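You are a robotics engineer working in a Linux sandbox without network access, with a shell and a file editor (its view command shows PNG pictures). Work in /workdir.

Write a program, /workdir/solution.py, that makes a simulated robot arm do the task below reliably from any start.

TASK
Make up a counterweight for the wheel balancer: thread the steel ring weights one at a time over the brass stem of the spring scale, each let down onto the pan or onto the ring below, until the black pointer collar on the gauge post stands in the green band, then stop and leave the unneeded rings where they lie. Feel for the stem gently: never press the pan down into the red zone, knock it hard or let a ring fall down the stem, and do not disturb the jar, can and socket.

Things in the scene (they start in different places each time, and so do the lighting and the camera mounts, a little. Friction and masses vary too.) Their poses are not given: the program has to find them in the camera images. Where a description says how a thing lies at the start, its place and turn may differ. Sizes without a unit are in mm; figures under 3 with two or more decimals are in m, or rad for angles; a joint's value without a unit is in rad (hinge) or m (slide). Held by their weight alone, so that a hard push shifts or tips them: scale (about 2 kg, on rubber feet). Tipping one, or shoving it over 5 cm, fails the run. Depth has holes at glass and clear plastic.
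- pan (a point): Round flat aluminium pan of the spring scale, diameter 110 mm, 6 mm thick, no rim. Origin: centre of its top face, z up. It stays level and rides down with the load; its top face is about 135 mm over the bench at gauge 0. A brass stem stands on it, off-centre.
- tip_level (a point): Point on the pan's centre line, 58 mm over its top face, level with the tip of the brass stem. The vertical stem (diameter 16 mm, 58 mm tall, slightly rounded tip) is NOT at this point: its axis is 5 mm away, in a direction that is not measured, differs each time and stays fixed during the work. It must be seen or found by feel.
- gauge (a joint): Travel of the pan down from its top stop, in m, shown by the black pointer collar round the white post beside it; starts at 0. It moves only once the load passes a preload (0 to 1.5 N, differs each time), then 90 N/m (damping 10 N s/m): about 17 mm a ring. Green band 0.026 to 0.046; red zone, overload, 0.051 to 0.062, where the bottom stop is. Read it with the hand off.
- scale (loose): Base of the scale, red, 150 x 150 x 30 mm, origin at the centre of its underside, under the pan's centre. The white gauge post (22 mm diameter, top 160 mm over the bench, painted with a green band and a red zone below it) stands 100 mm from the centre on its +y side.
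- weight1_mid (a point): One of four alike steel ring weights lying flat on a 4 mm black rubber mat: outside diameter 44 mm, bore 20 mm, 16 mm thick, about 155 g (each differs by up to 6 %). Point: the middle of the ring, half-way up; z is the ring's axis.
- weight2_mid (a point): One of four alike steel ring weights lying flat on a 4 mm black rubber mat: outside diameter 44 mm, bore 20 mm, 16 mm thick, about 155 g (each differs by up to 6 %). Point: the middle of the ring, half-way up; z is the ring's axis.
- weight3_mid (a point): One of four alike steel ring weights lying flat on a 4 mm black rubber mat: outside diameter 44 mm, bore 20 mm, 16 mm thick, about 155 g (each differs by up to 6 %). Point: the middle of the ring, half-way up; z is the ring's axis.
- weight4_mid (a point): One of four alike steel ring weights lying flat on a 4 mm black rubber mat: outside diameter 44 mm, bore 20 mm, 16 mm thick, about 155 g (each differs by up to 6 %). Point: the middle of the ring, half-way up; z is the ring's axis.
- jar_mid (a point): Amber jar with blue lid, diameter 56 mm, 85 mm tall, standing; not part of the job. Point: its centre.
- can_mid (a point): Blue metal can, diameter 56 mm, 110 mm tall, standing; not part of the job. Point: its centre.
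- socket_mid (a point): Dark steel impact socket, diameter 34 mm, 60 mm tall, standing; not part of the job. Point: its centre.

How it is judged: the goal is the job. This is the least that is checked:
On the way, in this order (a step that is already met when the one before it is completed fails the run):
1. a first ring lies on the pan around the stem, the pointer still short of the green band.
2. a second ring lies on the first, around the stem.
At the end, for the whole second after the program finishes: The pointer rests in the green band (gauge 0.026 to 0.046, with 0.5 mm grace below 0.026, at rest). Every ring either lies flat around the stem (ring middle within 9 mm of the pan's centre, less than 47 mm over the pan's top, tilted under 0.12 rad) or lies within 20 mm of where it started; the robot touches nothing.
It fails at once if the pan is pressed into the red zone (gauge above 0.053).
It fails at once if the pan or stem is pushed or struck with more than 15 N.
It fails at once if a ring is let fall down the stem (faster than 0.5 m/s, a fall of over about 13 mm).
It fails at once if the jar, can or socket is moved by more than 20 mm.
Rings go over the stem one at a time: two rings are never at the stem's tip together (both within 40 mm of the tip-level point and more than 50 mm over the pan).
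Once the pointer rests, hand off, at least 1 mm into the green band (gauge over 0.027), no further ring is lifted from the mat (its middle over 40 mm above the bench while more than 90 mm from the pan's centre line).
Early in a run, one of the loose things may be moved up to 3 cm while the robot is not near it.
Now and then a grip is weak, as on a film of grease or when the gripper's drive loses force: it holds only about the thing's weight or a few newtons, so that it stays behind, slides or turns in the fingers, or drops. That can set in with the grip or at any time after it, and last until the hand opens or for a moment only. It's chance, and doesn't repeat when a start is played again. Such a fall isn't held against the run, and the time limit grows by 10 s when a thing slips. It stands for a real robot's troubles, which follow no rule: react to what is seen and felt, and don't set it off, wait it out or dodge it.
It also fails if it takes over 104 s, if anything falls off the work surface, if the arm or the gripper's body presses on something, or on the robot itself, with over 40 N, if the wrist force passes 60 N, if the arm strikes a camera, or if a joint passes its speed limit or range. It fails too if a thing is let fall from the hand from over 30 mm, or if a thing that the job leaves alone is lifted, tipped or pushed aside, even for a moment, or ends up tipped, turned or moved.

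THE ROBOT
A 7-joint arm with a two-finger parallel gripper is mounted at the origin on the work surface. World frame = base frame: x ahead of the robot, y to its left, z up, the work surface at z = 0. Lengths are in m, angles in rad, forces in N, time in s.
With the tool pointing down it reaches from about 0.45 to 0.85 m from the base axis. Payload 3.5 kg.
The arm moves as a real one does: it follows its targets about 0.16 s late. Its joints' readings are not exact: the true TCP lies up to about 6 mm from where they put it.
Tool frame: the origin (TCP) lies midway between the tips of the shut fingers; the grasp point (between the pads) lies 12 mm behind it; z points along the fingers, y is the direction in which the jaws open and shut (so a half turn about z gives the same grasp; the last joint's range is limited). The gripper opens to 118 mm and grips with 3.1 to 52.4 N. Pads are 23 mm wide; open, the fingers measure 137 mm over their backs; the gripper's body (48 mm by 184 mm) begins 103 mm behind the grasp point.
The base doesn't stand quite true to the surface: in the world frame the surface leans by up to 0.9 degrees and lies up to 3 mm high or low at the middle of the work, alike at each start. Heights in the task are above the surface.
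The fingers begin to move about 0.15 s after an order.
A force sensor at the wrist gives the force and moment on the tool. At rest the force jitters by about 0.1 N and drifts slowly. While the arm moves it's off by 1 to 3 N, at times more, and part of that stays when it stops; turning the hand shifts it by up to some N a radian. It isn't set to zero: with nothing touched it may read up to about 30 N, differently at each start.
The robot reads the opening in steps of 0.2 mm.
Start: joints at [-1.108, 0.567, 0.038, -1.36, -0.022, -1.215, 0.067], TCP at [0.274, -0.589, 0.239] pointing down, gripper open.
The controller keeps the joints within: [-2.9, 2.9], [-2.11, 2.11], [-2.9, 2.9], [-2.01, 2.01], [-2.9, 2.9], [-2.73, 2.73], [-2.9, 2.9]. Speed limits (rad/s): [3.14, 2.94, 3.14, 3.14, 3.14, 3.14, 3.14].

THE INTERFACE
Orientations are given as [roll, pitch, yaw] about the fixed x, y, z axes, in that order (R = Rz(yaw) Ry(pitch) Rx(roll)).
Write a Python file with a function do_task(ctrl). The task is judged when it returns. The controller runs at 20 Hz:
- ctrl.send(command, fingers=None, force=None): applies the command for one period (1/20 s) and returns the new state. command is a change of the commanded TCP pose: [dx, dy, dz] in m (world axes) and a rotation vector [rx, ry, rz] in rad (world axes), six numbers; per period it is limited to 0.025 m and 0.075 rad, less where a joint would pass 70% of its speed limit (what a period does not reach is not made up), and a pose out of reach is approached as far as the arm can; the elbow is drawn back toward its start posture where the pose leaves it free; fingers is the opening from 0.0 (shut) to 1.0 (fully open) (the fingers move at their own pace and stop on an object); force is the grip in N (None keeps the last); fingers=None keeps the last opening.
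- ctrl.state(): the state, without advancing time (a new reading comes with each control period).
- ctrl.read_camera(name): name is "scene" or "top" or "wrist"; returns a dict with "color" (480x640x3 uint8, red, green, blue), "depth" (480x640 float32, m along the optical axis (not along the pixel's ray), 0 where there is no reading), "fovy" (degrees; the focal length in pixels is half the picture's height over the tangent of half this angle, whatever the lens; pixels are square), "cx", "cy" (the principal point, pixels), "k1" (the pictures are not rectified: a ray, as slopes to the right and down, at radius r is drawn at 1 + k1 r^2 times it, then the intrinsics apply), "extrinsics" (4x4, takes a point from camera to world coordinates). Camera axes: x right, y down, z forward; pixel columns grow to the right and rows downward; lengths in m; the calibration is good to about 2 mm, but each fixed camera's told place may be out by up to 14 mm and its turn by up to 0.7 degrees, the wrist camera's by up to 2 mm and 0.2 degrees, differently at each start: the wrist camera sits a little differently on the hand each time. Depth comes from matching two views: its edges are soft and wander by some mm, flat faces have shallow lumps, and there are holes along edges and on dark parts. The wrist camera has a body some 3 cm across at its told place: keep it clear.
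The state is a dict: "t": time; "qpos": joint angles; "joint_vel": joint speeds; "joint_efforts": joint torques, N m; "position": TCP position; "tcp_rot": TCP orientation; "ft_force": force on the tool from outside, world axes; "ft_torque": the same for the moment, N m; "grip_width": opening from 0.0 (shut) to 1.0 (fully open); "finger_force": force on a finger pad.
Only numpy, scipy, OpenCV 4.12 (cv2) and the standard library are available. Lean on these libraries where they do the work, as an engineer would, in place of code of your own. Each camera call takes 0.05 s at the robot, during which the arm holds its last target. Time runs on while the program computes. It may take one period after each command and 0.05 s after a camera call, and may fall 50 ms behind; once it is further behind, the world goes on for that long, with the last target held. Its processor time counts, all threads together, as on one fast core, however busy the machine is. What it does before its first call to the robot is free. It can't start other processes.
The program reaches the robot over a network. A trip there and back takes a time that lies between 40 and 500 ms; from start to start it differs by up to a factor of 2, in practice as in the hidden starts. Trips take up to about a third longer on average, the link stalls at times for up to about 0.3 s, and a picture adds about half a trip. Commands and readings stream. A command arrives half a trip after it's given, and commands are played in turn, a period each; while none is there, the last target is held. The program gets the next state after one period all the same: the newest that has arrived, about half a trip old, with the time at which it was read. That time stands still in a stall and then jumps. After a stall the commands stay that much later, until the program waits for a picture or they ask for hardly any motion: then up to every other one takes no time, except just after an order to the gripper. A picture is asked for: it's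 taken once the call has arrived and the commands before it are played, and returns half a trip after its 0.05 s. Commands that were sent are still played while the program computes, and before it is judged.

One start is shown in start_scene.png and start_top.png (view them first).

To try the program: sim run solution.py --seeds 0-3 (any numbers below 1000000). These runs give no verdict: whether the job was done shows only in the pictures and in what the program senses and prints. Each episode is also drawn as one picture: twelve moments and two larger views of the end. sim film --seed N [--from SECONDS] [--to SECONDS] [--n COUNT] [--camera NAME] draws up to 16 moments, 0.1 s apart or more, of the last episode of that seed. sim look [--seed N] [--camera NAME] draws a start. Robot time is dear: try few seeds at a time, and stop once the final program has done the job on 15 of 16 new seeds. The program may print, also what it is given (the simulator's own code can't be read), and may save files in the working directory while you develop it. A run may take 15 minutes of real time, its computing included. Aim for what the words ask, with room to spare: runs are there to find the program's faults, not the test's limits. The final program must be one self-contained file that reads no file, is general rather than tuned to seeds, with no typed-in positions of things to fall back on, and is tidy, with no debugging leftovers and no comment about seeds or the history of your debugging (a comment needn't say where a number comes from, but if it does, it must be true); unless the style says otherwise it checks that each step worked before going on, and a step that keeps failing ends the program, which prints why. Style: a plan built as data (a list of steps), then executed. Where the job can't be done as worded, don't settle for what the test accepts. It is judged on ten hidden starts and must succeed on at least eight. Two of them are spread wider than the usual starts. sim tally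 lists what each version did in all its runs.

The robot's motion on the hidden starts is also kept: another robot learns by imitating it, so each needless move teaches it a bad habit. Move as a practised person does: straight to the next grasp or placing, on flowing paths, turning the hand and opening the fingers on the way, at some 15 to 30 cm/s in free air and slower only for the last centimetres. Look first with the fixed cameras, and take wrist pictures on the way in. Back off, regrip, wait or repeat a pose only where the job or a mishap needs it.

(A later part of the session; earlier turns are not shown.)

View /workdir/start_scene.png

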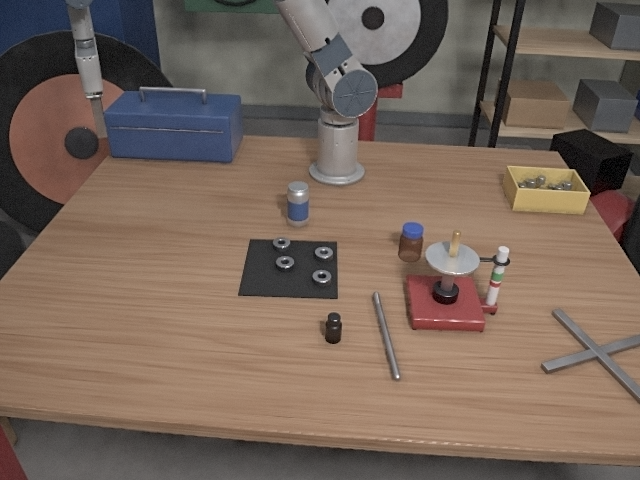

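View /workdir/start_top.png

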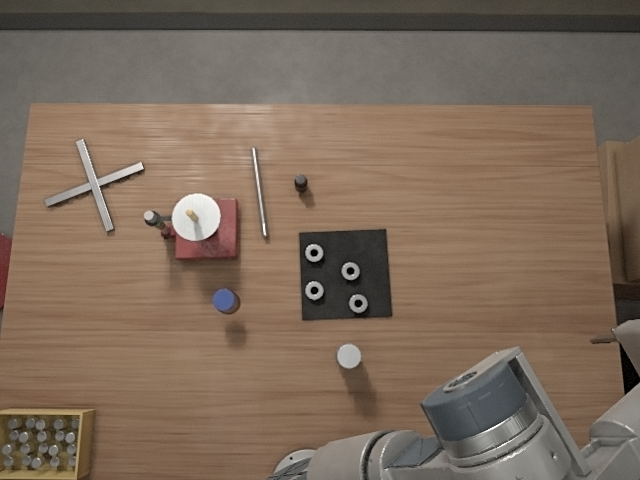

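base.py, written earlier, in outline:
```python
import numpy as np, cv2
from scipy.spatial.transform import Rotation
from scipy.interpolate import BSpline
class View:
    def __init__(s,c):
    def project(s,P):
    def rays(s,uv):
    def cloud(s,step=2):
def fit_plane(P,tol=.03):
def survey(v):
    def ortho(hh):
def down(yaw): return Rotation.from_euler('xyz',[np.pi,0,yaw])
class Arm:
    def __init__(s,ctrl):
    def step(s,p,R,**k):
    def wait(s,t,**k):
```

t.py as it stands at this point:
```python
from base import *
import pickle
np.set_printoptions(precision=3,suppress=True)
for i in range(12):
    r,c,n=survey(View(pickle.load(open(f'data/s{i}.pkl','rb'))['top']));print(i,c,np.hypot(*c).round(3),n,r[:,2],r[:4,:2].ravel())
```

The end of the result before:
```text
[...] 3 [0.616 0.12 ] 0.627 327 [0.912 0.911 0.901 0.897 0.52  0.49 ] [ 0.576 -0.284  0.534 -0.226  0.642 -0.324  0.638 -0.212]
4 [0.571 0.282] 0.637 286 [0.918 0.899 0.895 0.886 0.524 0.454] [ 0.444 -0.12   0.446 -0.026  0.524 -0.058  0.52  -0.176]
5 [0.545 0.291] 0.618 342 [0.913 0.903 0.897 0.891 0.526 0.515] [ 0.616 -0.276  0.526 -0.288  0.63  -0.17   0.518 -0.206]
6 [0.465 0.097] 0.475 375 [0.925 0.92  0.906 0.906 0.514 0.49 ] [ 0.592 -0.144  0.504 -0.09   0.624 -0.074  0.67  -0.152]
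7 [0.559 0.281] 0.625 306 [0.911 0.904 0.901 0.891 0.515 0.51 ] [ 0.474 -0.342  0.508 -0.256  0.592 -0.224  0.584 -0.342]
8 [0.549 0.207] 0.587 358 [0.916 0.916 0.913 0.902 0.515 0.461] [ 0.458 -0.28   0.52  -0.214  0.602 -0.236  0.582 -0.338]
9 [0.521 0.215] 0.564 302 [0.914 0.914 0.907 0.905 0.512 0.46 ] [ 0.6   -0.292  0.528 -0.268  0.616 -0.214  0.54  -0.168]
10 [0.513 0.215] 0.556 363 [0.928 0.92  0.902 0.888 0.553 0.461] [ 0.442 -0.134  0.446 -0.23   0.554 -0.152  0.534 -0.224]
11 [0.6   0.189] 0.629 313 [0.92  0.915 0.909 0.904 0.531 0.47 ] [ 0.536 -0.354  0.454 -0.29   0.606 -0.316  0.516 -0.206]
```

```bash
cd /workdir; cat base.py > ex.py; cat >> ex.py <<'E'
import pickle
def do_task(ctrl):
    arm=Arm(ctrl);shots=[]
    def shot(tag,n='wrist'):
        c=ctrl.read_camera(n);shots.append((tag,c,ctrl.state(),arm.p.copy()));return View(c)
    rings,pan,_=survey(shot('top','top'));shot('scene','scene')
    r=rings[0,:2]
    arm.move([np.r_[r,.24],np.r_[r,.09]],down(0),fingers=.55)
    shot('ring0');arm.wait(.5);v=shot('ring1')
    P,_=v.cloud(4);p=fit_plane(P[P[:,2]<.04],.003)
    cell=.0005;X,Y=np.meshgrid(r[0]+np.arange(-.05,.05,cell),r[1]+np.arange(-.05,.05,cell),indexing='ij')
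    Q=P[np.linalg.norm(P[:,:2]-r,axis=1)<.05];z=np.percentile(Q[Q[:,2]<.04,2],92)
    g=cv2.remap(v.color,v.project(np.dstack([X,Y,X*0+z])).astype('f4'),None,1).min(2).astype('f4')
    rr=np.hypot(*np.mgrid[-50:51,-50:51])*cell
    _,sc,_,(j,i)=cv2.minMaxLoc(cv2.matchTemplate(g,((rr>.01)&(rr<.022)).astype('f4'),cv2.TM_CCOEFF_NORMED))
    c=np.array([X[i+50,j+50],Y[i+50,j+50],z]);print(r,c,sc,p)
    arm.move([c+[0,0,.02],c-[0,0,.011]],v=.12);arm.wait(.4);shot('down')
    arm.wait(.8,fingers=0,force=25);shot('grip')
    L=np.r_[pan[0]-.05,pan[1],.225]
    arm.move([np.r_[c[:2],.225],L],down(0));shot('look0');arm.wait(.5);shot('look1');shot('look2');shot('scene','scene')
    arm.move([L+[0.025,0,0]],v=.1);arm.wait(.5);shot('look3')
    arm.move([L+[0.05,0,0]],v=.1);arm.wait(.5);shot('over')
    arm.move([L+[0.05,0,.06]],v=.04);arm.wait(1)
    arm.move([L+[0.05,0,.0]],v=.04);arm.wait(1);shot('over2')
    k='%d'%(abs(shots[0][2]['position'][0]*0+pan[0])*1e3)
    pickle.dump((shots,np.array(arm.log)),open(f'/workdir/data/ex{k}.pkl','wb'));print(k)
E
sim run ex.py --seeds 0-1; ls data pics
```

```text
seed 0: ran (20.8 s, 0.05 s of it while the program computed)
  peaks (forces smoothed over 0.04 s; joint_speed as a share of its limit): {'wrist_N': 8.95, 'joint_speed': 0.18}
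  printed:
    [ 0.474 -0.13 ] [ 0.463      -0.129       0.01718277] 0.9263486266136169 [-0.0023129   0.00019267  0.00013716]
    498
seed 1: ran (20.58 s, 0.06 s of it while the program computed)
  peaks (forces smoothed over 0.04 s; joint_speed as a share of its limit): {'wrist_N': 7.08, 'joint_speed': 0.15}
  printed:
    [ 0.492 -0.262] [ 0.498      -0.2765      0.01786128] 0.9115570187568665 [-0.00666743 -0.00077158  0.00121256]
    627
seed 0 drawn, picture: /workdir/pics/film_14_0.png
seed 1 drawn, picture: /workdir/pics/film_14_1.png
2 run
data:
ex498.pkl
ex627.pkl
s0.pkl
s1.pkl
s10.pkl
s11.pkl
s2.pkl
s3.pkl
s4.pkl
s5.pkl
s6.pkl
s7.pkl
s8.pkl
s9.pkl

pics:
d.png
film_14_0.png
film_14_1.png
m_scene.png
m_top.png
```

```bash
cd /workdir; cat > v.py <<'E'
import pickle,numpy as np,cv2,sys
np.set_printoptions(precision=4,suppress=True,linewidth=200)
for k in ('498','627'):
    S,log=pickle.load(open(f'data/ex{k}.pkl','rb'))
    ims=[]
    for t,c,s,p in S:
        print(t,round(s['t'],2),p,s['position']-p,c['extrinsics'][:3,3]-s['position'],s['ft_force'],s['grip_width']*118,s['finger_force'])
        if t in('ring0','ring1','down','grip','look0','look1','look3','over'):ims.append(c['color'][...,::-1])
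    def dv(z): return cv2.applyColorMap((np.clip((z-.12)/.25,0,1)*255).astype('u1'),cv2.COLORMAP_JET)*(z>0)[...,None]
    ims.append(dv(S[7][1]['depth']))
    cv2.imwrite(f'pics/w{k}.png',np.vstack([np.hstack(ims[i:i+3]) for i in(0,3,6)]))
E
python3 v.py
```

View /workdir/pics/w498.png

View /workdir/pics/w627.png

```text
top 0.21 [ 0.2743 -0.589   0.2378] [ 0. -0. -0.] [0.0454 0.5571 1.0143] [  7.9981  15.6905 -26.1926] 117.94796472184532 0.0
scene 0.57 [ 0.2743 -0.589   0.2378] [ 0.     -0.      0.0007] [1.2608 0.6098 0.5692] [  7.9506  15.5339 -26.4871] 117.94796472184532 0.0
ring0 3.59 [ 0.474 -0.13   0.09 ] [0.0006 0.     0.0041] [0.0692 0.0221 0.1942] [  0.1966  13.0242 -26.6966] 64.82394843962007 0.0
ring1 4.4 [ 0.474 -0.13   0.09 ] [-0.0024  0.0002 -0.0003] [0.0699 0.0223 0.1848] [  0.005   12.9818 -26.3029] 64.82394843962007 0.0
down 6.07 [ 0.463  -0.129   0.0062] [ 0.0004 -0.0004  0.0011] [0.0693 0.0224 0.1851] [  0.602   12.8146 -26.1309] 64.82394843962007 0.0
grip 7.18 [ 0.463  -0.129   0.0062] [ 0.0002 -0.0003  0.0009] [0.0693 0.0223 0.185 ] [  0.3177  14.1636 -17.521 ] 43.32137042062415 25.008291884226992
look0 9.98 [0.4485 0.258  0.225 ] [-0.0002 -0.0034  0.0008] [0.0694 0.0144 0.1855] [ -0.3444  13.5825 -28.2385] 43.32137042062415 24.99788088071682
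look1 10.77 [0.4485 0.258  0.225 ] [-0.0007  0.0017  0.0006] [0.0695 0.022  0.185 ] [  0.2676  12.5943 -27.4688] 43.32137042062415 24.997888923278424
look2 11.06 [0.4485 0.258  0.225 ] [0.0001 0.0004 0.0006] [0.069  0.0231 0.185 ] [  0.7598  12.697  -27.8032] 43.32137042062415 24.997612918100458
scene 11.37 [0.4485 0.258  0.225 ] [ 0.0004 -0.0001  0.0006] [ 1.0862 -0.2371  0.5821] [  0.2739  12.693  -27.8873] 43.32137042062415 24.997953174686245
look3 12.62 [0.4735 0.258  0.225 ] [ 0.0001 -0.0001  0.0003] [0.0693 0.0225 0.185 ] [  0.4908  12.8481 -27.7263] 43.32137042062415 24.997741376434988
over 13.91 [0.4985 0.258  0.225 ] [ 0.0001 -0.0001  0.0003] [0.0693 0.0224 0.185 ] [  0.3028  12.7563 -27.6162] 43.32137042062415 24.99795072451434
over2 19.42 [0.4985 0.258  0.225 ] [-0.     -0.0003  0.0007] [0.0694 0.0224 0.185 ] [  0.6043  12.6111 -27.4997] 43.32137042062415 24.99779449811058
top 0.17 [ 0.2743 -0.589   0.2378] [ 0. -0.  0.] [0.018  0.5708 1.0289] [  2.4299 -14.7681  -6.8461] 117.94796472184532 0.0
scene 0.46 [ 0.2743 -0.589   0.2378] [ 0.     -0.      0.0005] [1.267  0.5903 0.5236] [  2.1571 -14.7471  -6.7389] 117.94796472184532 0.0
ring0 3.01 [ 0.492 -0.262  0.09 ] [0.0014 0.0013 0.0047] [0.07   0.023  0.1934] [ 3.5493 -9.6004 -7.3323] 64.82394843962007 0.0
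ring1 3.79 [ 0.492 -0.262  0.09 ] [-0.0016  0.0004 -0.    ] [0.0688 0.0228 0.184 ] [ 4.7705 -9.3039 -6.9466] 64.82394843962007 0.0
down 5.42 [ 0.498  -0.2765  0.0069] [ 0.0001 -0.0003  0.001 ] [0.069  0.0226 0.185 ] [ 4.3548 -9.5928 -6.7705] 64.82394843962007 0.0
grip 6.5 [ 0.498  -0.2765  0.0069] [ 0.0002 -0.0005  0.0008] [0.0692 0.0224 0.185 ] [ 0.3775 -7.7971 -0.8145] 42.53083446404342 25.00173683150706
look0 9.93 [0.5777 0.304  0.225 ] [-0.0002 -0.0033  0.0019] [0.0681 0.014  0.1869] [ 4.5895 -9.1208 -8.5408] 42.53083446404342 24.999015033927208
look1 10.7 [0.5777 0.304  0.225 ] [0.0002 0.0001 0.0008] [0.0688 0.0237 0.1851] [ 4.3665 -9.8168 -7.9775] 42.53083446404342 24.99896686475722
look2 10.97 [0.5777 0.304  0.225 ] [ 0.0001 -0.0002  0.0008] [0.0693 0.0226 0.185 ] [ 4.4797 -9.6294 -8.0379] 42.53083446404342 24.998703008393477
scene 11.22 [0.5777 0.304  0.225 ] [ 0.0001 -0.0003  0.0008] [ 0.9636 -0.3024  0.536 ] [ 4.5716 -9.5626 -8.0184] 42.53083446404342 24.998846555517957
look3 12.45 [0.6027 0.304  0.225 ] [ 0.0005 -0.0006  0.0012] [0.0688 0.0232 0.1848] [ 4.4004 -9.7188 -7.7107] 42.53083446404342 24.999292391062227
over 13.66 [0.6277 0.304  0.225 ] [ 0.0003 -0.0004  0.001 ] [0.0692 0.0223 0.1849] [ 4.4383 -9.613  -8.0974] 42.53083446404342 24.998848342279416
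over2 19.15 [0.6277 0.304  0.225 ] [ 0.     -0.0003  0.0009] [0.0694 0.0223 0.185 ] [ 4.4063 -9.9999 -8.1395] 42.53083446404342 24.99870748625881
```

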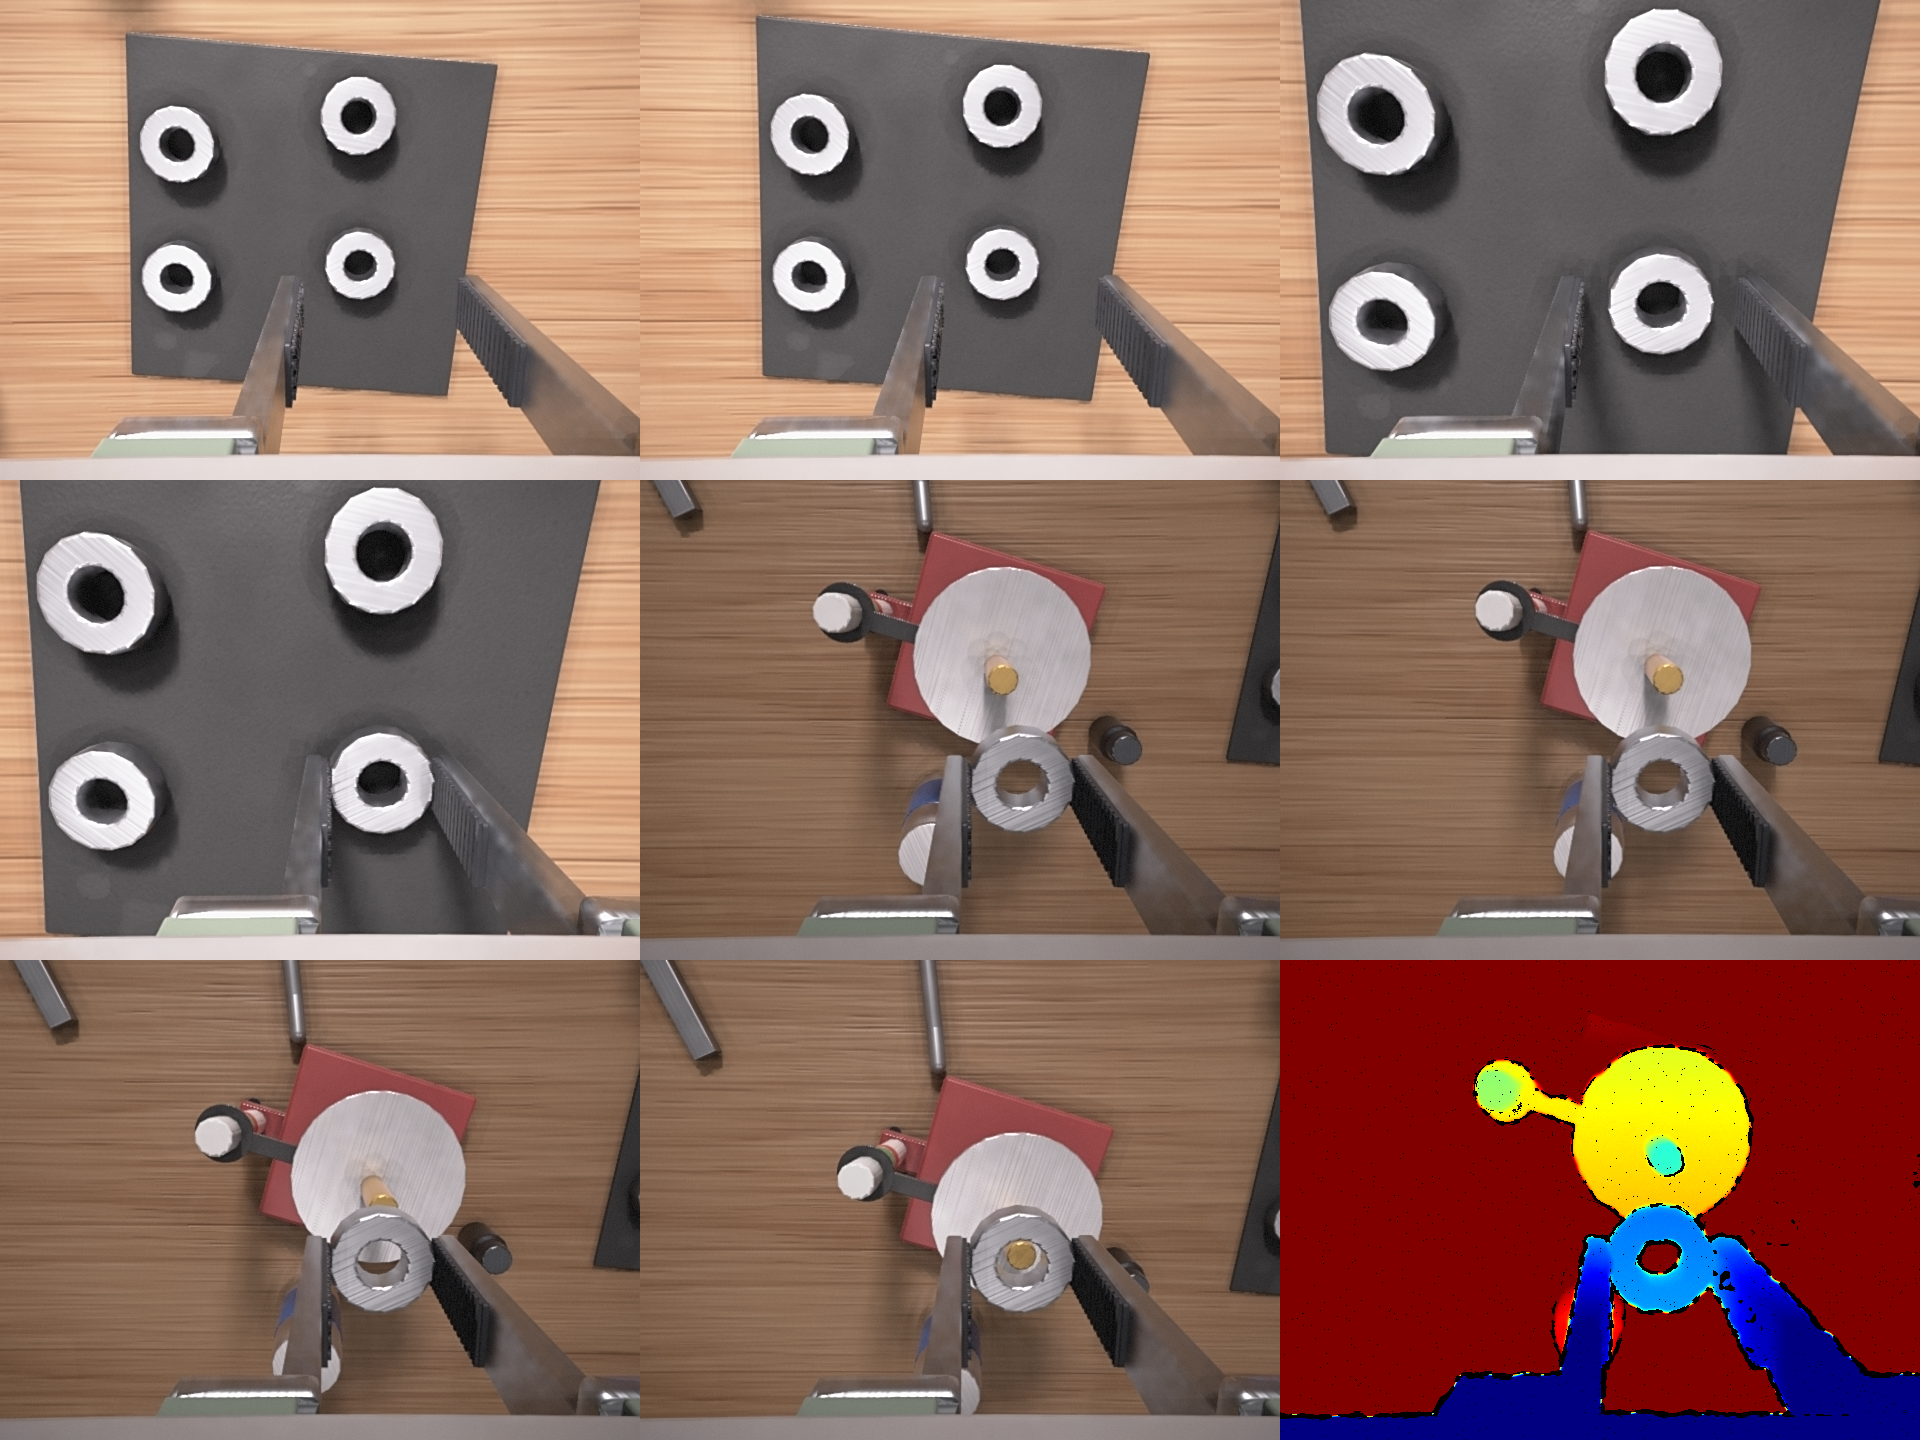

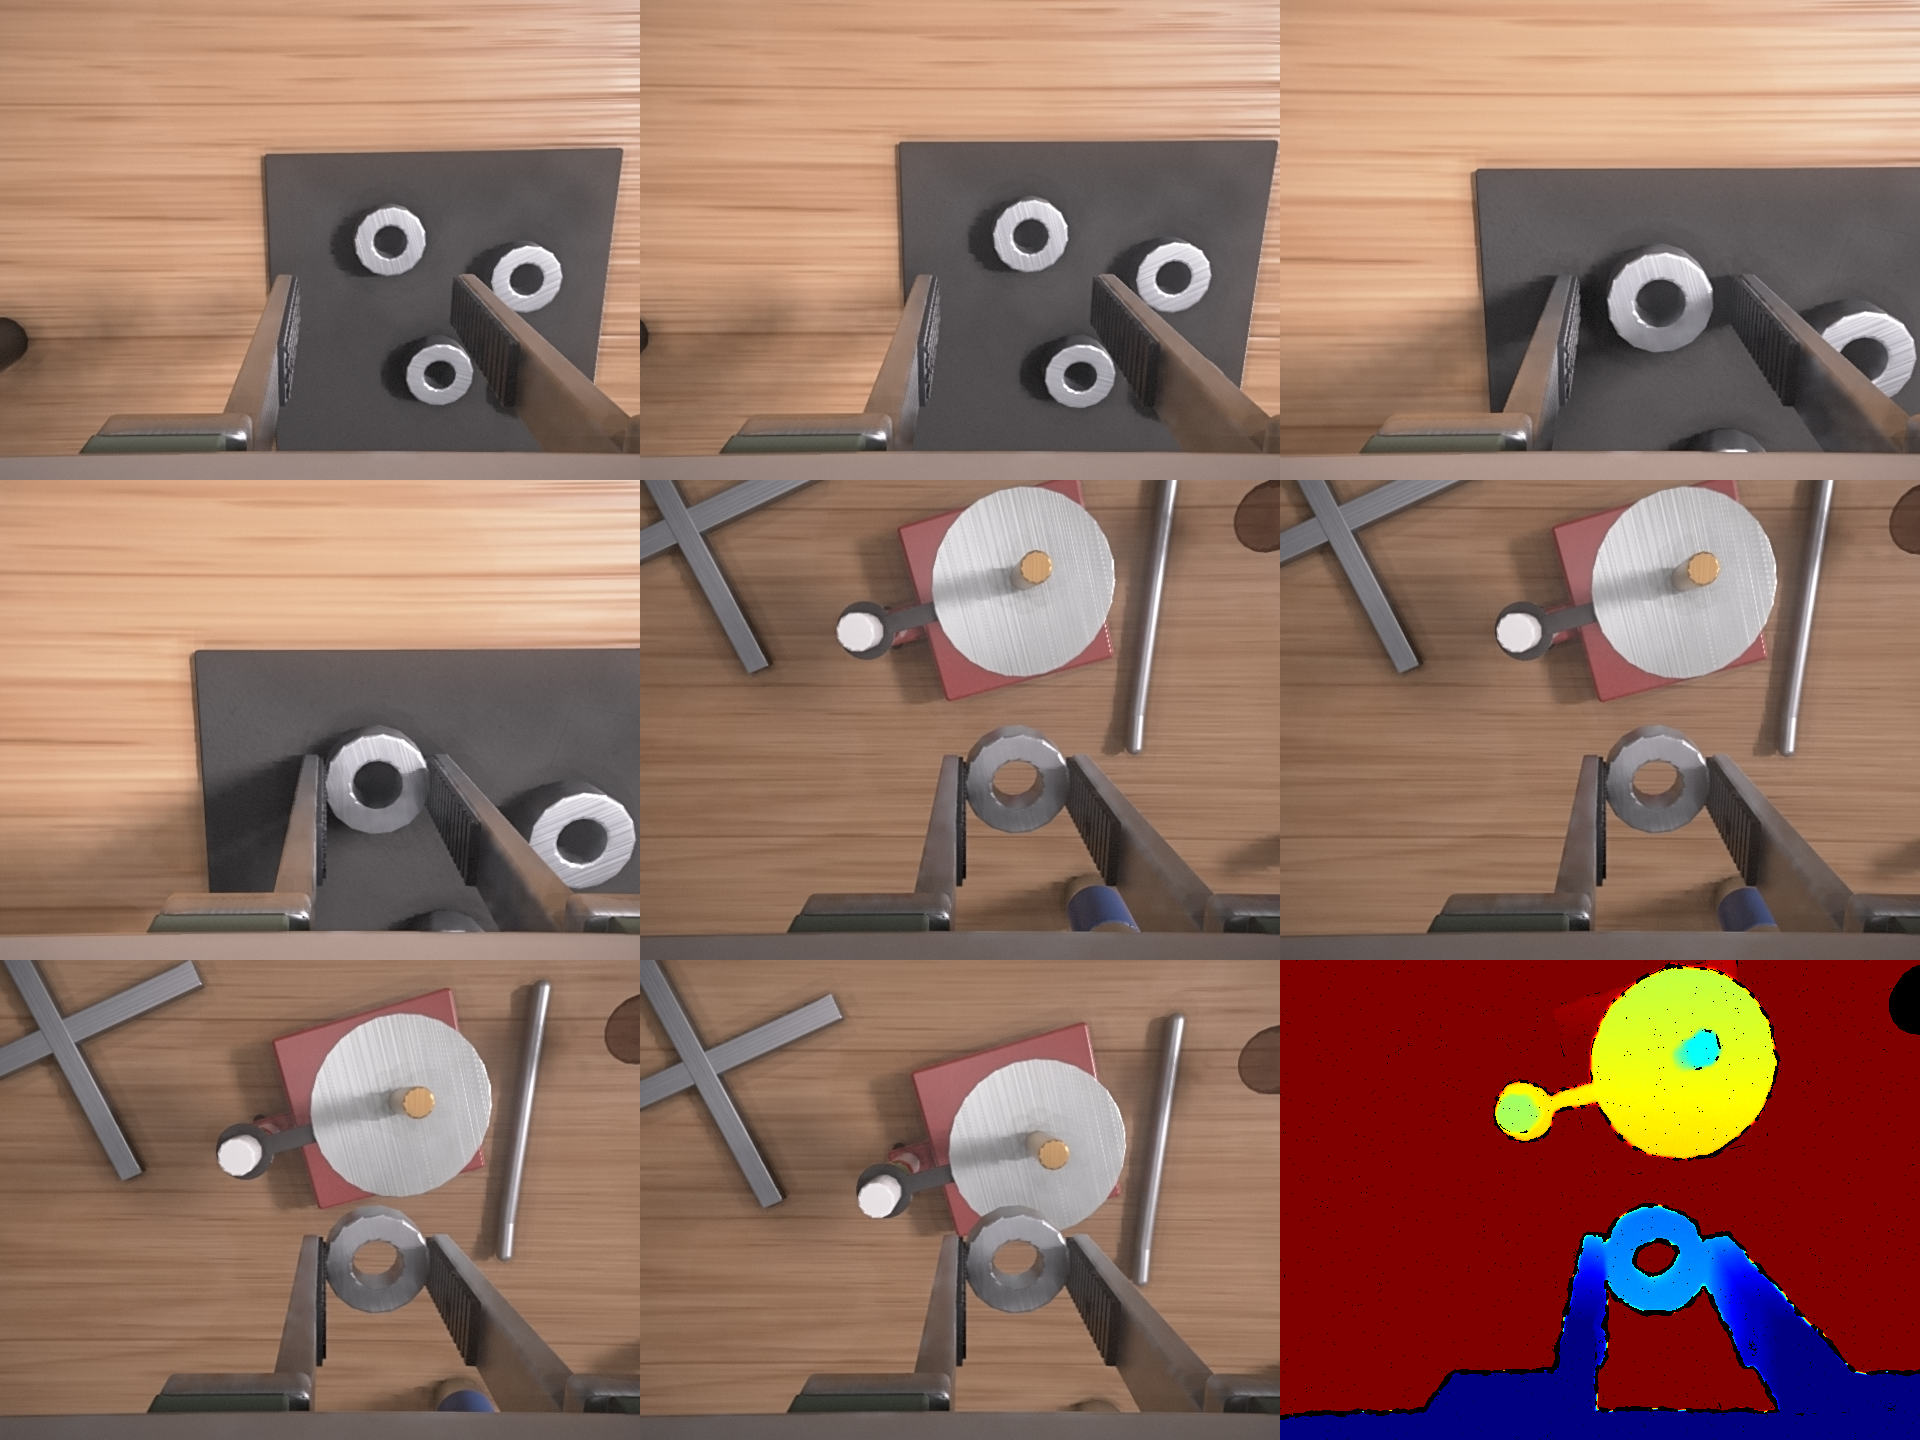

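```bash
cd /workdir; cat > v.py <<'E'
import pickle,numpy as np,cv2,sys
np.set_printoptions(precision=1,suppress=True,linewidth=200)
rows=[]
def plot(t,ys,lo,hi,W=1800,H=250):
    im=np.full((H,W,3),255,'u1')
    for g in np.arange(np.ceil(lo),hi): cv2.line(im,(0,int(H*(hi-g)/(hi-lo))),(W,int(H*(hi-g)/(hi-lo))),(225,)*3)
    for g in range(21): cv2.line(im,(int(g/20*W),0),(int(g/20*W),H),(225,)*3)
    for y,c in zip(ys.T,[(0,0,255),(0,160,0),(255,0,0)]): cv2.polylines(im,[np.c_[t/20*W,H*(hi-y)/(hi-lo)].astype('i4')],False,c)
    return im
pl=[]
for k in ('498','627'):
    S,log=pickle.load(open(f'data/ex{k}.pkl','rb'))
    a=S[7][1]['color'][...,::-1];b=S[11][1]['color'][...,::-1]
    y,x=(150,320) if k=='498' else (40,370)
    rows.append(np.hstack([cv2.resize(i,None,fx=5,fy=5,interpolation=cv2.INTER_CUBIC) for i in(a[235:365,315:445],a[y:y+130,x:x+110],b[235:365,315:445])]))
    pl+=[plot(log[:,0],(log[:,4:7]-log[:,1:4])*1e3,-6,6),plot(log[:,0],log[:,7:10]-log[-1,7:10],-5,5)]
    i=np.where(np.diff(log[:,10])<-.005)[0];print(log[i[-12]-3:i[-1]+10,[0,10,11]]*[100,118,1])
cv2.imwrite('pics/z.png',np.vstack(rows));cv2.imwrite('pics/p.png',np.vstack(pl))
E
python3 v.py | tail -24
```

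View /workdir/pics/z.png

View /workdir/pics/p.png

```text
Traceback (most recent call last):
  File "/workdir/v.py", line 17, in <module>
    i=np.where(np.diff(log[:,10])<-.005)[0];print(log[i[-12]-3:i[-1]+10,[0,10,11]]*[100,118,1])
                                                      ~^^^^^
IndexError: index -12 is out of bounds for axis 0 with size 11
```

```text
The path /workdir/pics/z.png does not exist. Please provide a valid path.
```

```text
The path /workdir/pics/p.png does not exist. Please provide a valid path.
```

```bash
cd /workdir; sed -i 's/i\[-12\]-3/i[-4]-5/' v.py; python3 v.py | tail -20
```

View /workdir/pics/z.png

View /workdir/pics/p.png

```text
 [504.2  64.8   0. ]
 [509.2  64.8   0. ]
 [513.3  64.8   0. ]
 [546.7  64.8   0. ]
 [551.7  64.8   0. ]
 [557.5  64.8   0. ]
 [562.5  64.8   0. ]
 [567.5  64.8   0. ]
 [572.5  64.7   0. ]
 [575.   62.3   0. ]
 [582.5  48.9   0. ]
 [586.7  42.5  25. ]
 [592.5  42.5  25. ]
 [596.7  42.5  25. ]
 [602.5  42.5  25. ]
 [605.8  42.5  25. ]
 [612.5  42.5  25. ]
 [617.5  42.5  25. ]
 [622.5  42.5  25. ]
 [654.2  42.5  25. ]]
```

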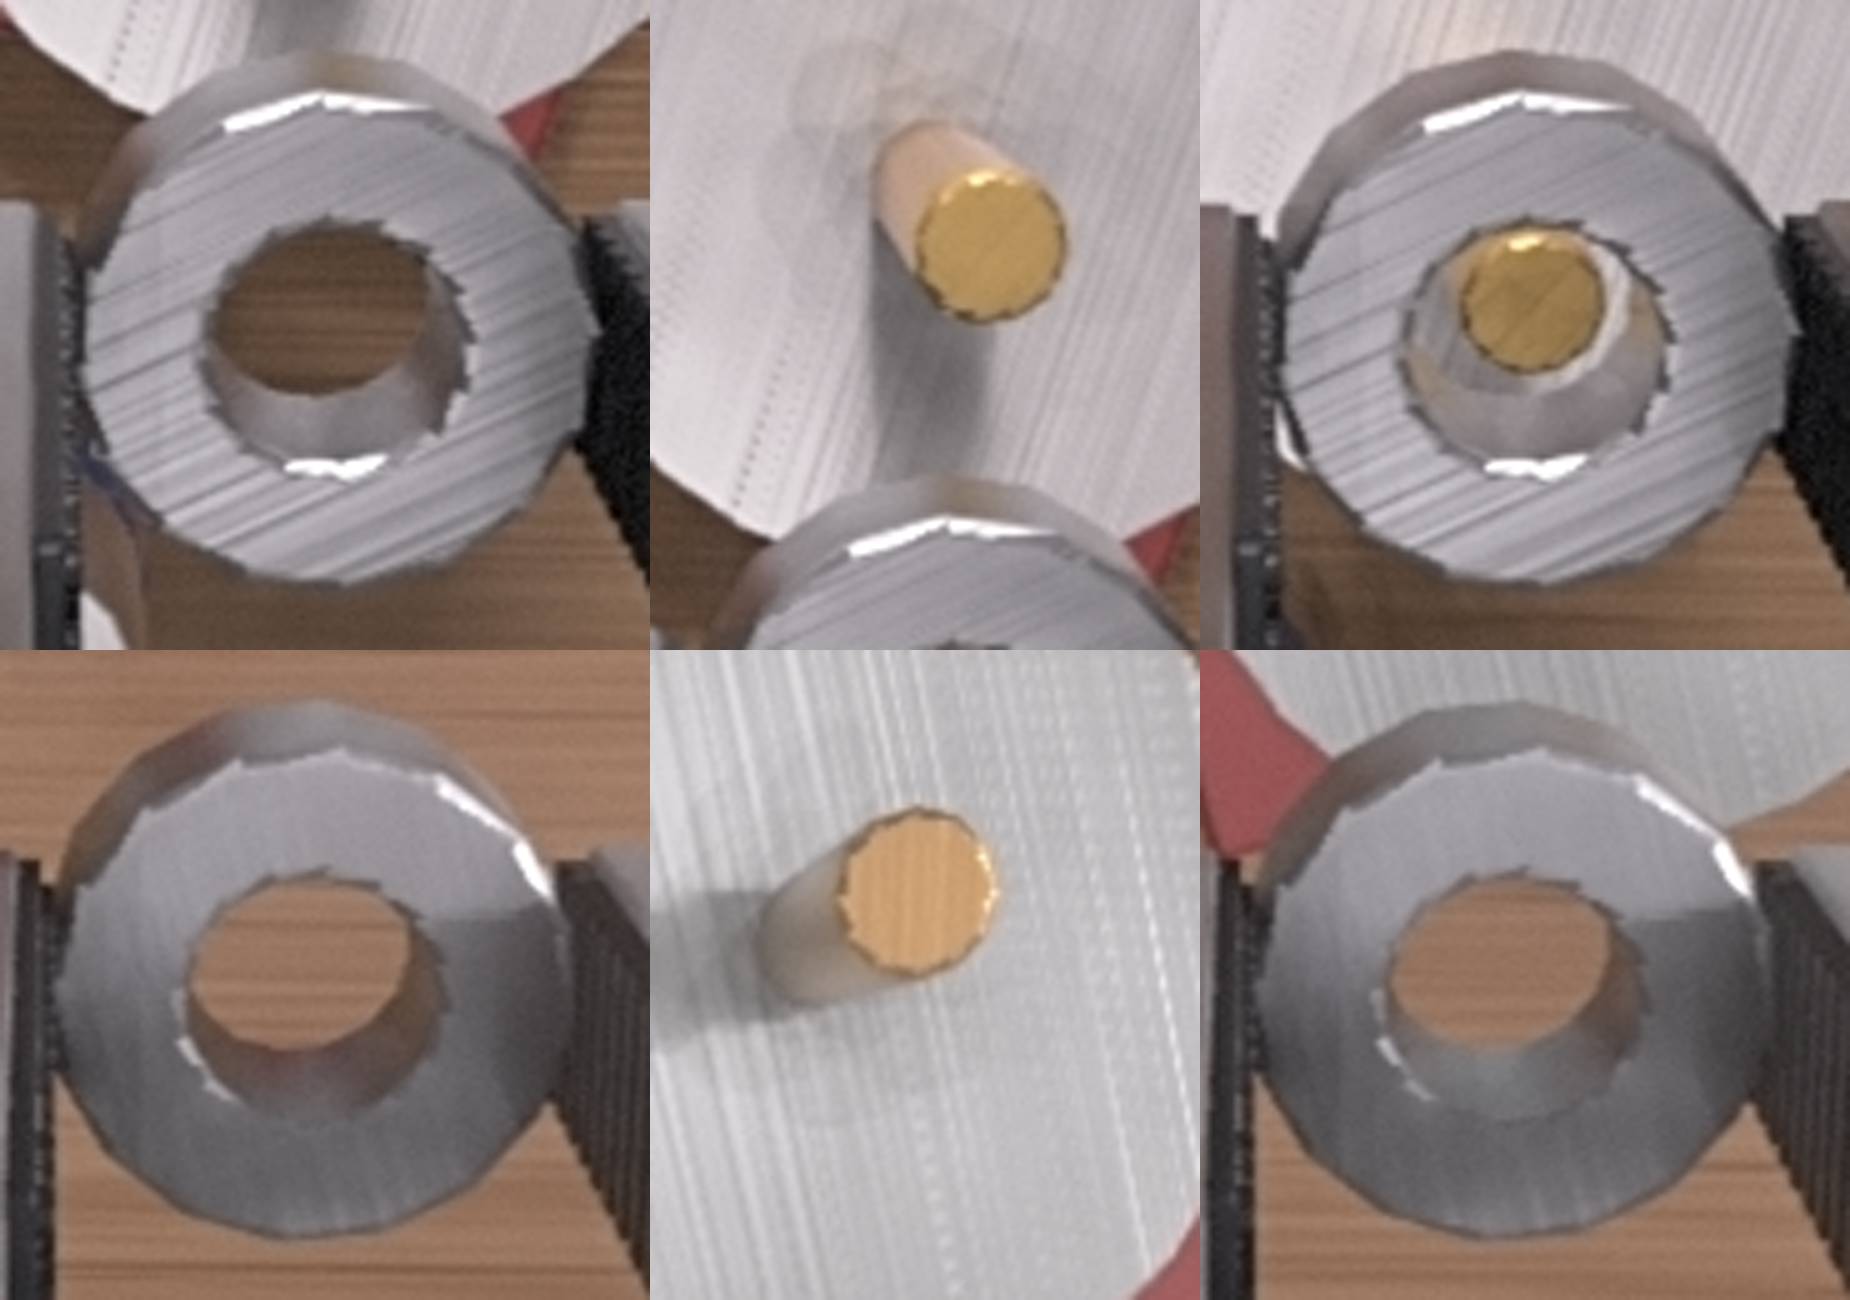

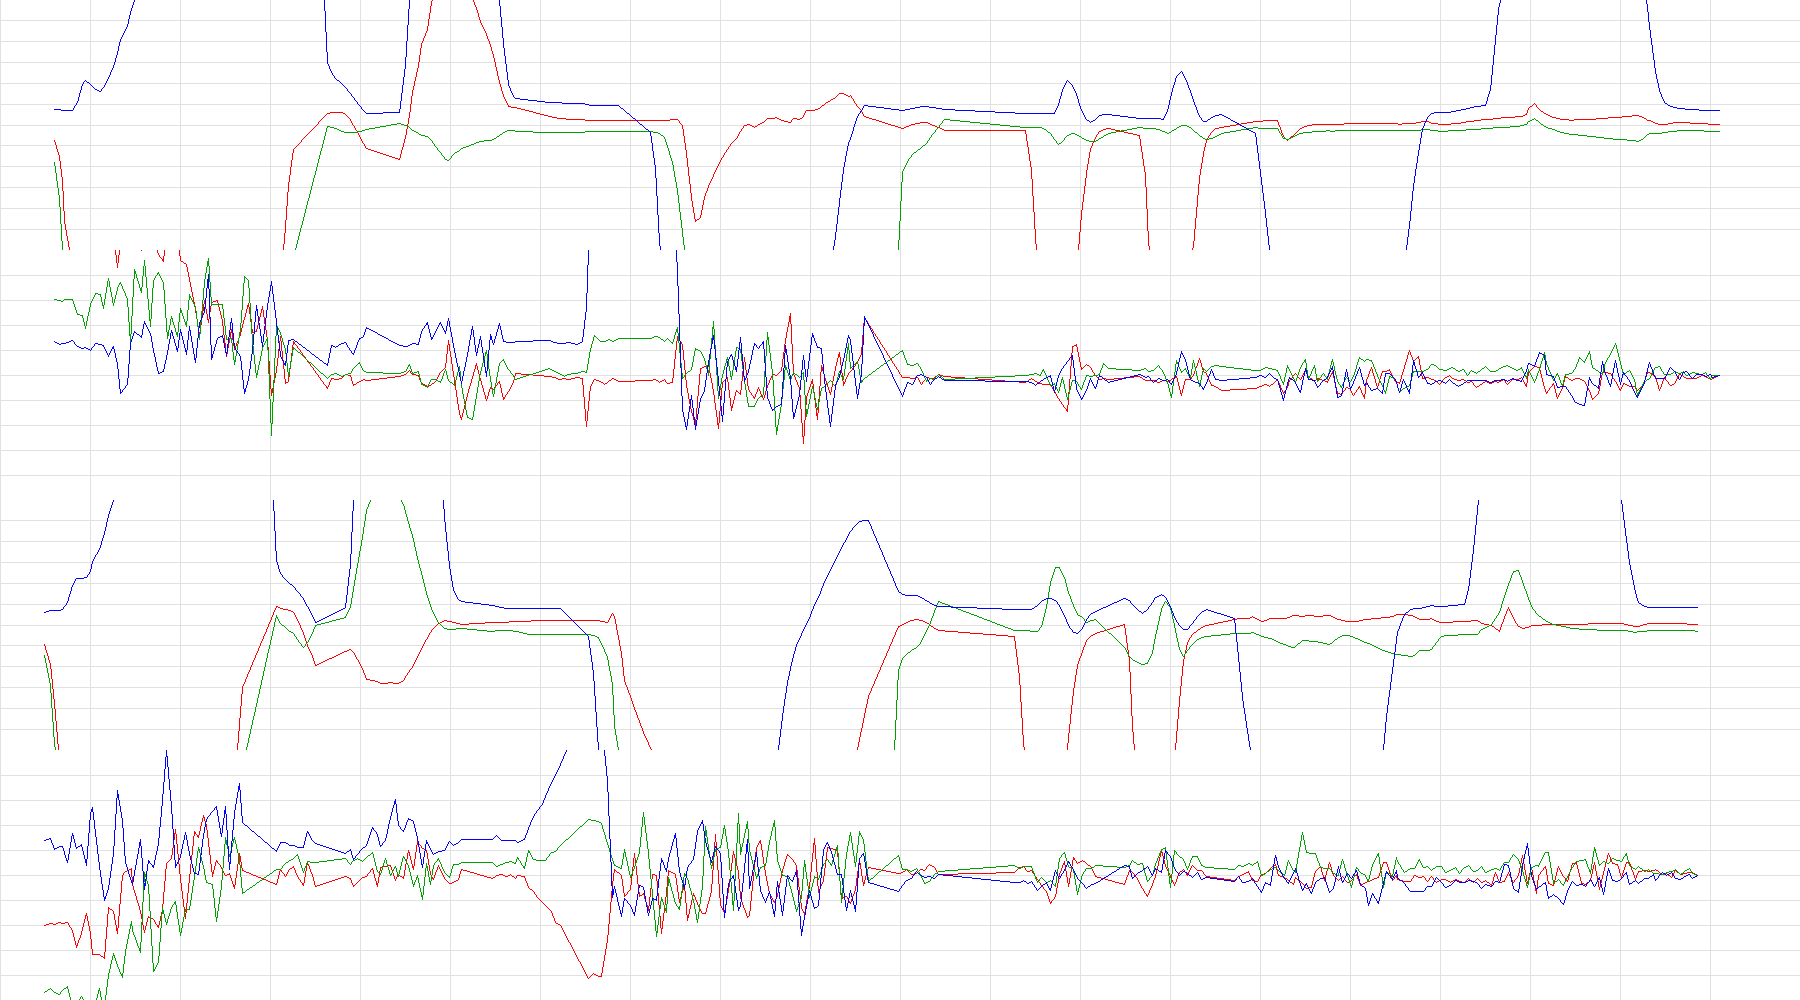

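```bash
cd /workdir; cat > t.py <<'E'
from base import *
import pickle,time
np.set_printoptions(precision=2,suppress=True,linewidth=200)
def circle(r,n=90):
    a=np.linspace(0,2*np.pi,n,endpoint=False);d=np.c_[np.cos(a),np.sin(a),0*a];return d*r,d
def fit(v,c,pts,out,free=3,spans=(6,3,2),img=None):
    img=v.color.astype('f4') if img is None else img
    c=c.copy()
    for span in spans:
        uv=v.project(c+pts);t=v.project(c+pts+1e-4*np.cross([0,0,1],out))-uv;n=np.c_[t[:,1],-t[:,0]];n/=np.linalg.norm(n,axis=1)[:,None]
        s=np.arange(-span-1,span+1.01,.25)
        prof=cv2.remap(img,(uv[:,None]+n[:,None]*s[:,None]).astype('f4'),None,cv2.INTER_LINEAR)
        g=np.linalg.norm(prof[:,6:]-prof[:,:-6],axis=2);s=s[3:-3]
        k=np.clip((g*np.exp(-.5*(s/span)**2)).argmax(1),1,len(s)-2);i=np.arange(len(k))
        w=np.maximum(g-.5*g[i,k][:,None],0)*(abs(s-s[k][:,None])<1.6);off=(w*s).sum(1)/(w.sum(1)+1e-9);st=g[i,k]
        J=np.stack([((v.project(c+pts+1e-4*e)-uv)*n).sum(1)/1e-4 for e in np.eye(3)[:free]],1)
        d=np.zeros(free)
        for sc in(span/2,span/4,.5,.5):
            w=np.minimum(st/30,1)/(1+((off-J@d)/sc)**2);d=np.linalg.solve(J.T@(J*w[:,None]),J.T@(w*off))
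        c[:free]+=d
    r=off-J@d
    return c,np.mean((abs(r)<1)&(st>12))
if __name__=='__main__':
  for k in ('498','627'):
    S,log=pickle.load(open(f'data/ex{k}.pkl','rb'))
    for t,c,s,p in S:
        if t[:4] not in('look','over'):continue
        v=View(c);P,col=v.cloud(2)
        Q=P[(P[:,2]>.125)&(P[:,2]<.145)];cc=np.median(Q,0)
        for _ in range(3):cc=Q[np.linalg.norm(Q[:,:2]-cc[:2],axis=1)<.06].mean(0)
        pc,q=fit(v,cc,*circle(.055,180),spans=(25,12,6,3,2))
        rr=np.linalg.norm(Q[:,:2]-pc[:2],axis=1);zd=np.median(Q[(rr>.025)&(rr<.048),2])
        pl=fit_plane(P[abs(P[:,2])<.008]);zt=pl@np.r_[pc[:2],1]
        f=col.astype(float);br=((f[:,1]-f[:,2])>.22*f[:,1])&(abs(P[:,2]-pc[2]-.058)<.005)&(np.linalg.norm(P[:,:2]-pc[:2],axis=1)<.02)
        tip=np.zeros(3);q2=0
        if br.sum()>30: tip,q2=fit(v,np.r_[P[br,:2].mean(0),pc[2]+.0575],*circle(.008,48),free=2,spans=(4,2,2))
        R=Rotation.from_euler('xyz',s['tcp_rot']).as_matrix()
        H=np.array([[0.0011,-0.9728,-0.2317,0.0694],[1,.0013,-.0009,-.0223],[.0012,-.2317,.9728,-.1853]])
        tcp=v.eye-v.R@H[:,:3].T@H[:,3]
        d=P-tcp;m=(np.linalg.norm(d[:,:2],axis=1)<.019)&(np.linalg.norm(d[:,:2],axis=1)>.013)&(d[:,2]>0);zr=np.median(d[m,2])
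        a,b=circle(.0215),circle(.0105,48)
        rc,q3=fit(v,tcp+[0,0,zr],np.vstack([a[0],b[0]]),np.vstack([a[1],b[1]]))
        print(t,'pan',pc*1e3,round(q,2),'zd %.2f zt %.2f'%(zd*1e3,zt*1e3),pl[:2]*1e3,'tip',tip*1e3,(tip-pc)[:2]*1e3,round(q2,2),'ring',(rc-tcp)*1e3,round(zr*1e3,2),round(q3,2))
E
python3 t.py
```

```text
look0 pan [486.96 246.96 127.41] 0.92 zd 129.15 zt -6.62 [-7.45 -5.35] tip [483.35 250.85 184.91] [-3.61  3.88] 0.58 ring [-1.75 -1.58  5.69] 10.96 0.65
look1 pan [486.91 246.8  127.39] 0.91 zd 129.09 zt -6.68 [-7.34 -5.25] tip [483.4  250.58 184.89] [-3.51  3.78] 0.69 ring [-1.69 -1.59  5.77] 10.99 0.65
look2 pan [486.89 246.79 127.37] 0.91 zd 129.10 zt -6.67 [-7.31 -5.34] tip [483.49 250.55 184.87] [-3.4   3.76] 0.67 ring [-1.73 -1.57  5.66] 10.99 0.65
look3 pan [486.75 247.   127.44] 0.91 zd 129.11 zt -6.57 [-7.16 -4.87] tip [488.74 252.86 184.94] [1.99 5.86] 0.35 ring [-1.94 -1.72  5.52] 10.99 0.69
over pan [509.29 249.98 135.54] 0.26 zd 129.09 zt -6.64 [-7.16 -4.55] tip [0. 0. 0.] [-509.29 -249.98] 0 ring [-1.82 -1.67  5.66] 10.94 0.68
over2 pan [509.11 248.44 132.67] 0.19 zd 129.06 zt -6.64 [-7.16 -4.53] tip [0. 0. 0.] [-509.11 -248.44] 0 ring [-1.7  -1.59  5.86] 10.89 0.65
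look0 pan [659.97 280.83 125.11] 0.99 zd 127.60 zt -5.35 [4.15 1.24] tip [665.7  281.61 182.61] [5.73 0.78] 0.81 ring [-1.54  0.64  8.15] 11.27 0.72
look1 pan [659.94 280.67 125.21] 0.98 zd 127.60 zt -4.91 [6.3  2.56] tip [665.66 281.54 182.71] [5.72 0.87] 0.67 ring [-1.49  0.71  8.25] 11.28 0.7
look2 pan [659.94 280.7  125.22] 0.98 zd 127.61 zt -4.91 [6.13 2.53] tip [665.66 281.56 182.72] [5.72 0.85] 0.71 ring [-1.39  0.74  8.43] 11.24 0.71
look3 pan [659.78 280.9  125.48] 0.99 zd 127.75 zt -4.57 [8.3  3.87] tip [665.55 281.6  182.98] [5.77 0.7 ] 0.75 ring [-1.48  0.69  8.25] 11.25 0.71
over pan [659.64 281.13 125.9 ] 0.84 zd 127.86 zt -4.71 [8.17 4.38] tip [665.36 281.81 183.4 ] [5.72 0.68] 0.77 ring [-1.59  0.66  8.05] 11.21 0.7
over2 pan [659.7  281.12 125.89] 0.85 zd 127.85 zt -4.69 [8.04 4.65] tip [665.4  281.78 183.39] [5.7  0.66] 0.88 ring [-1.45  0.72  8.37] 11.23 0.72
```

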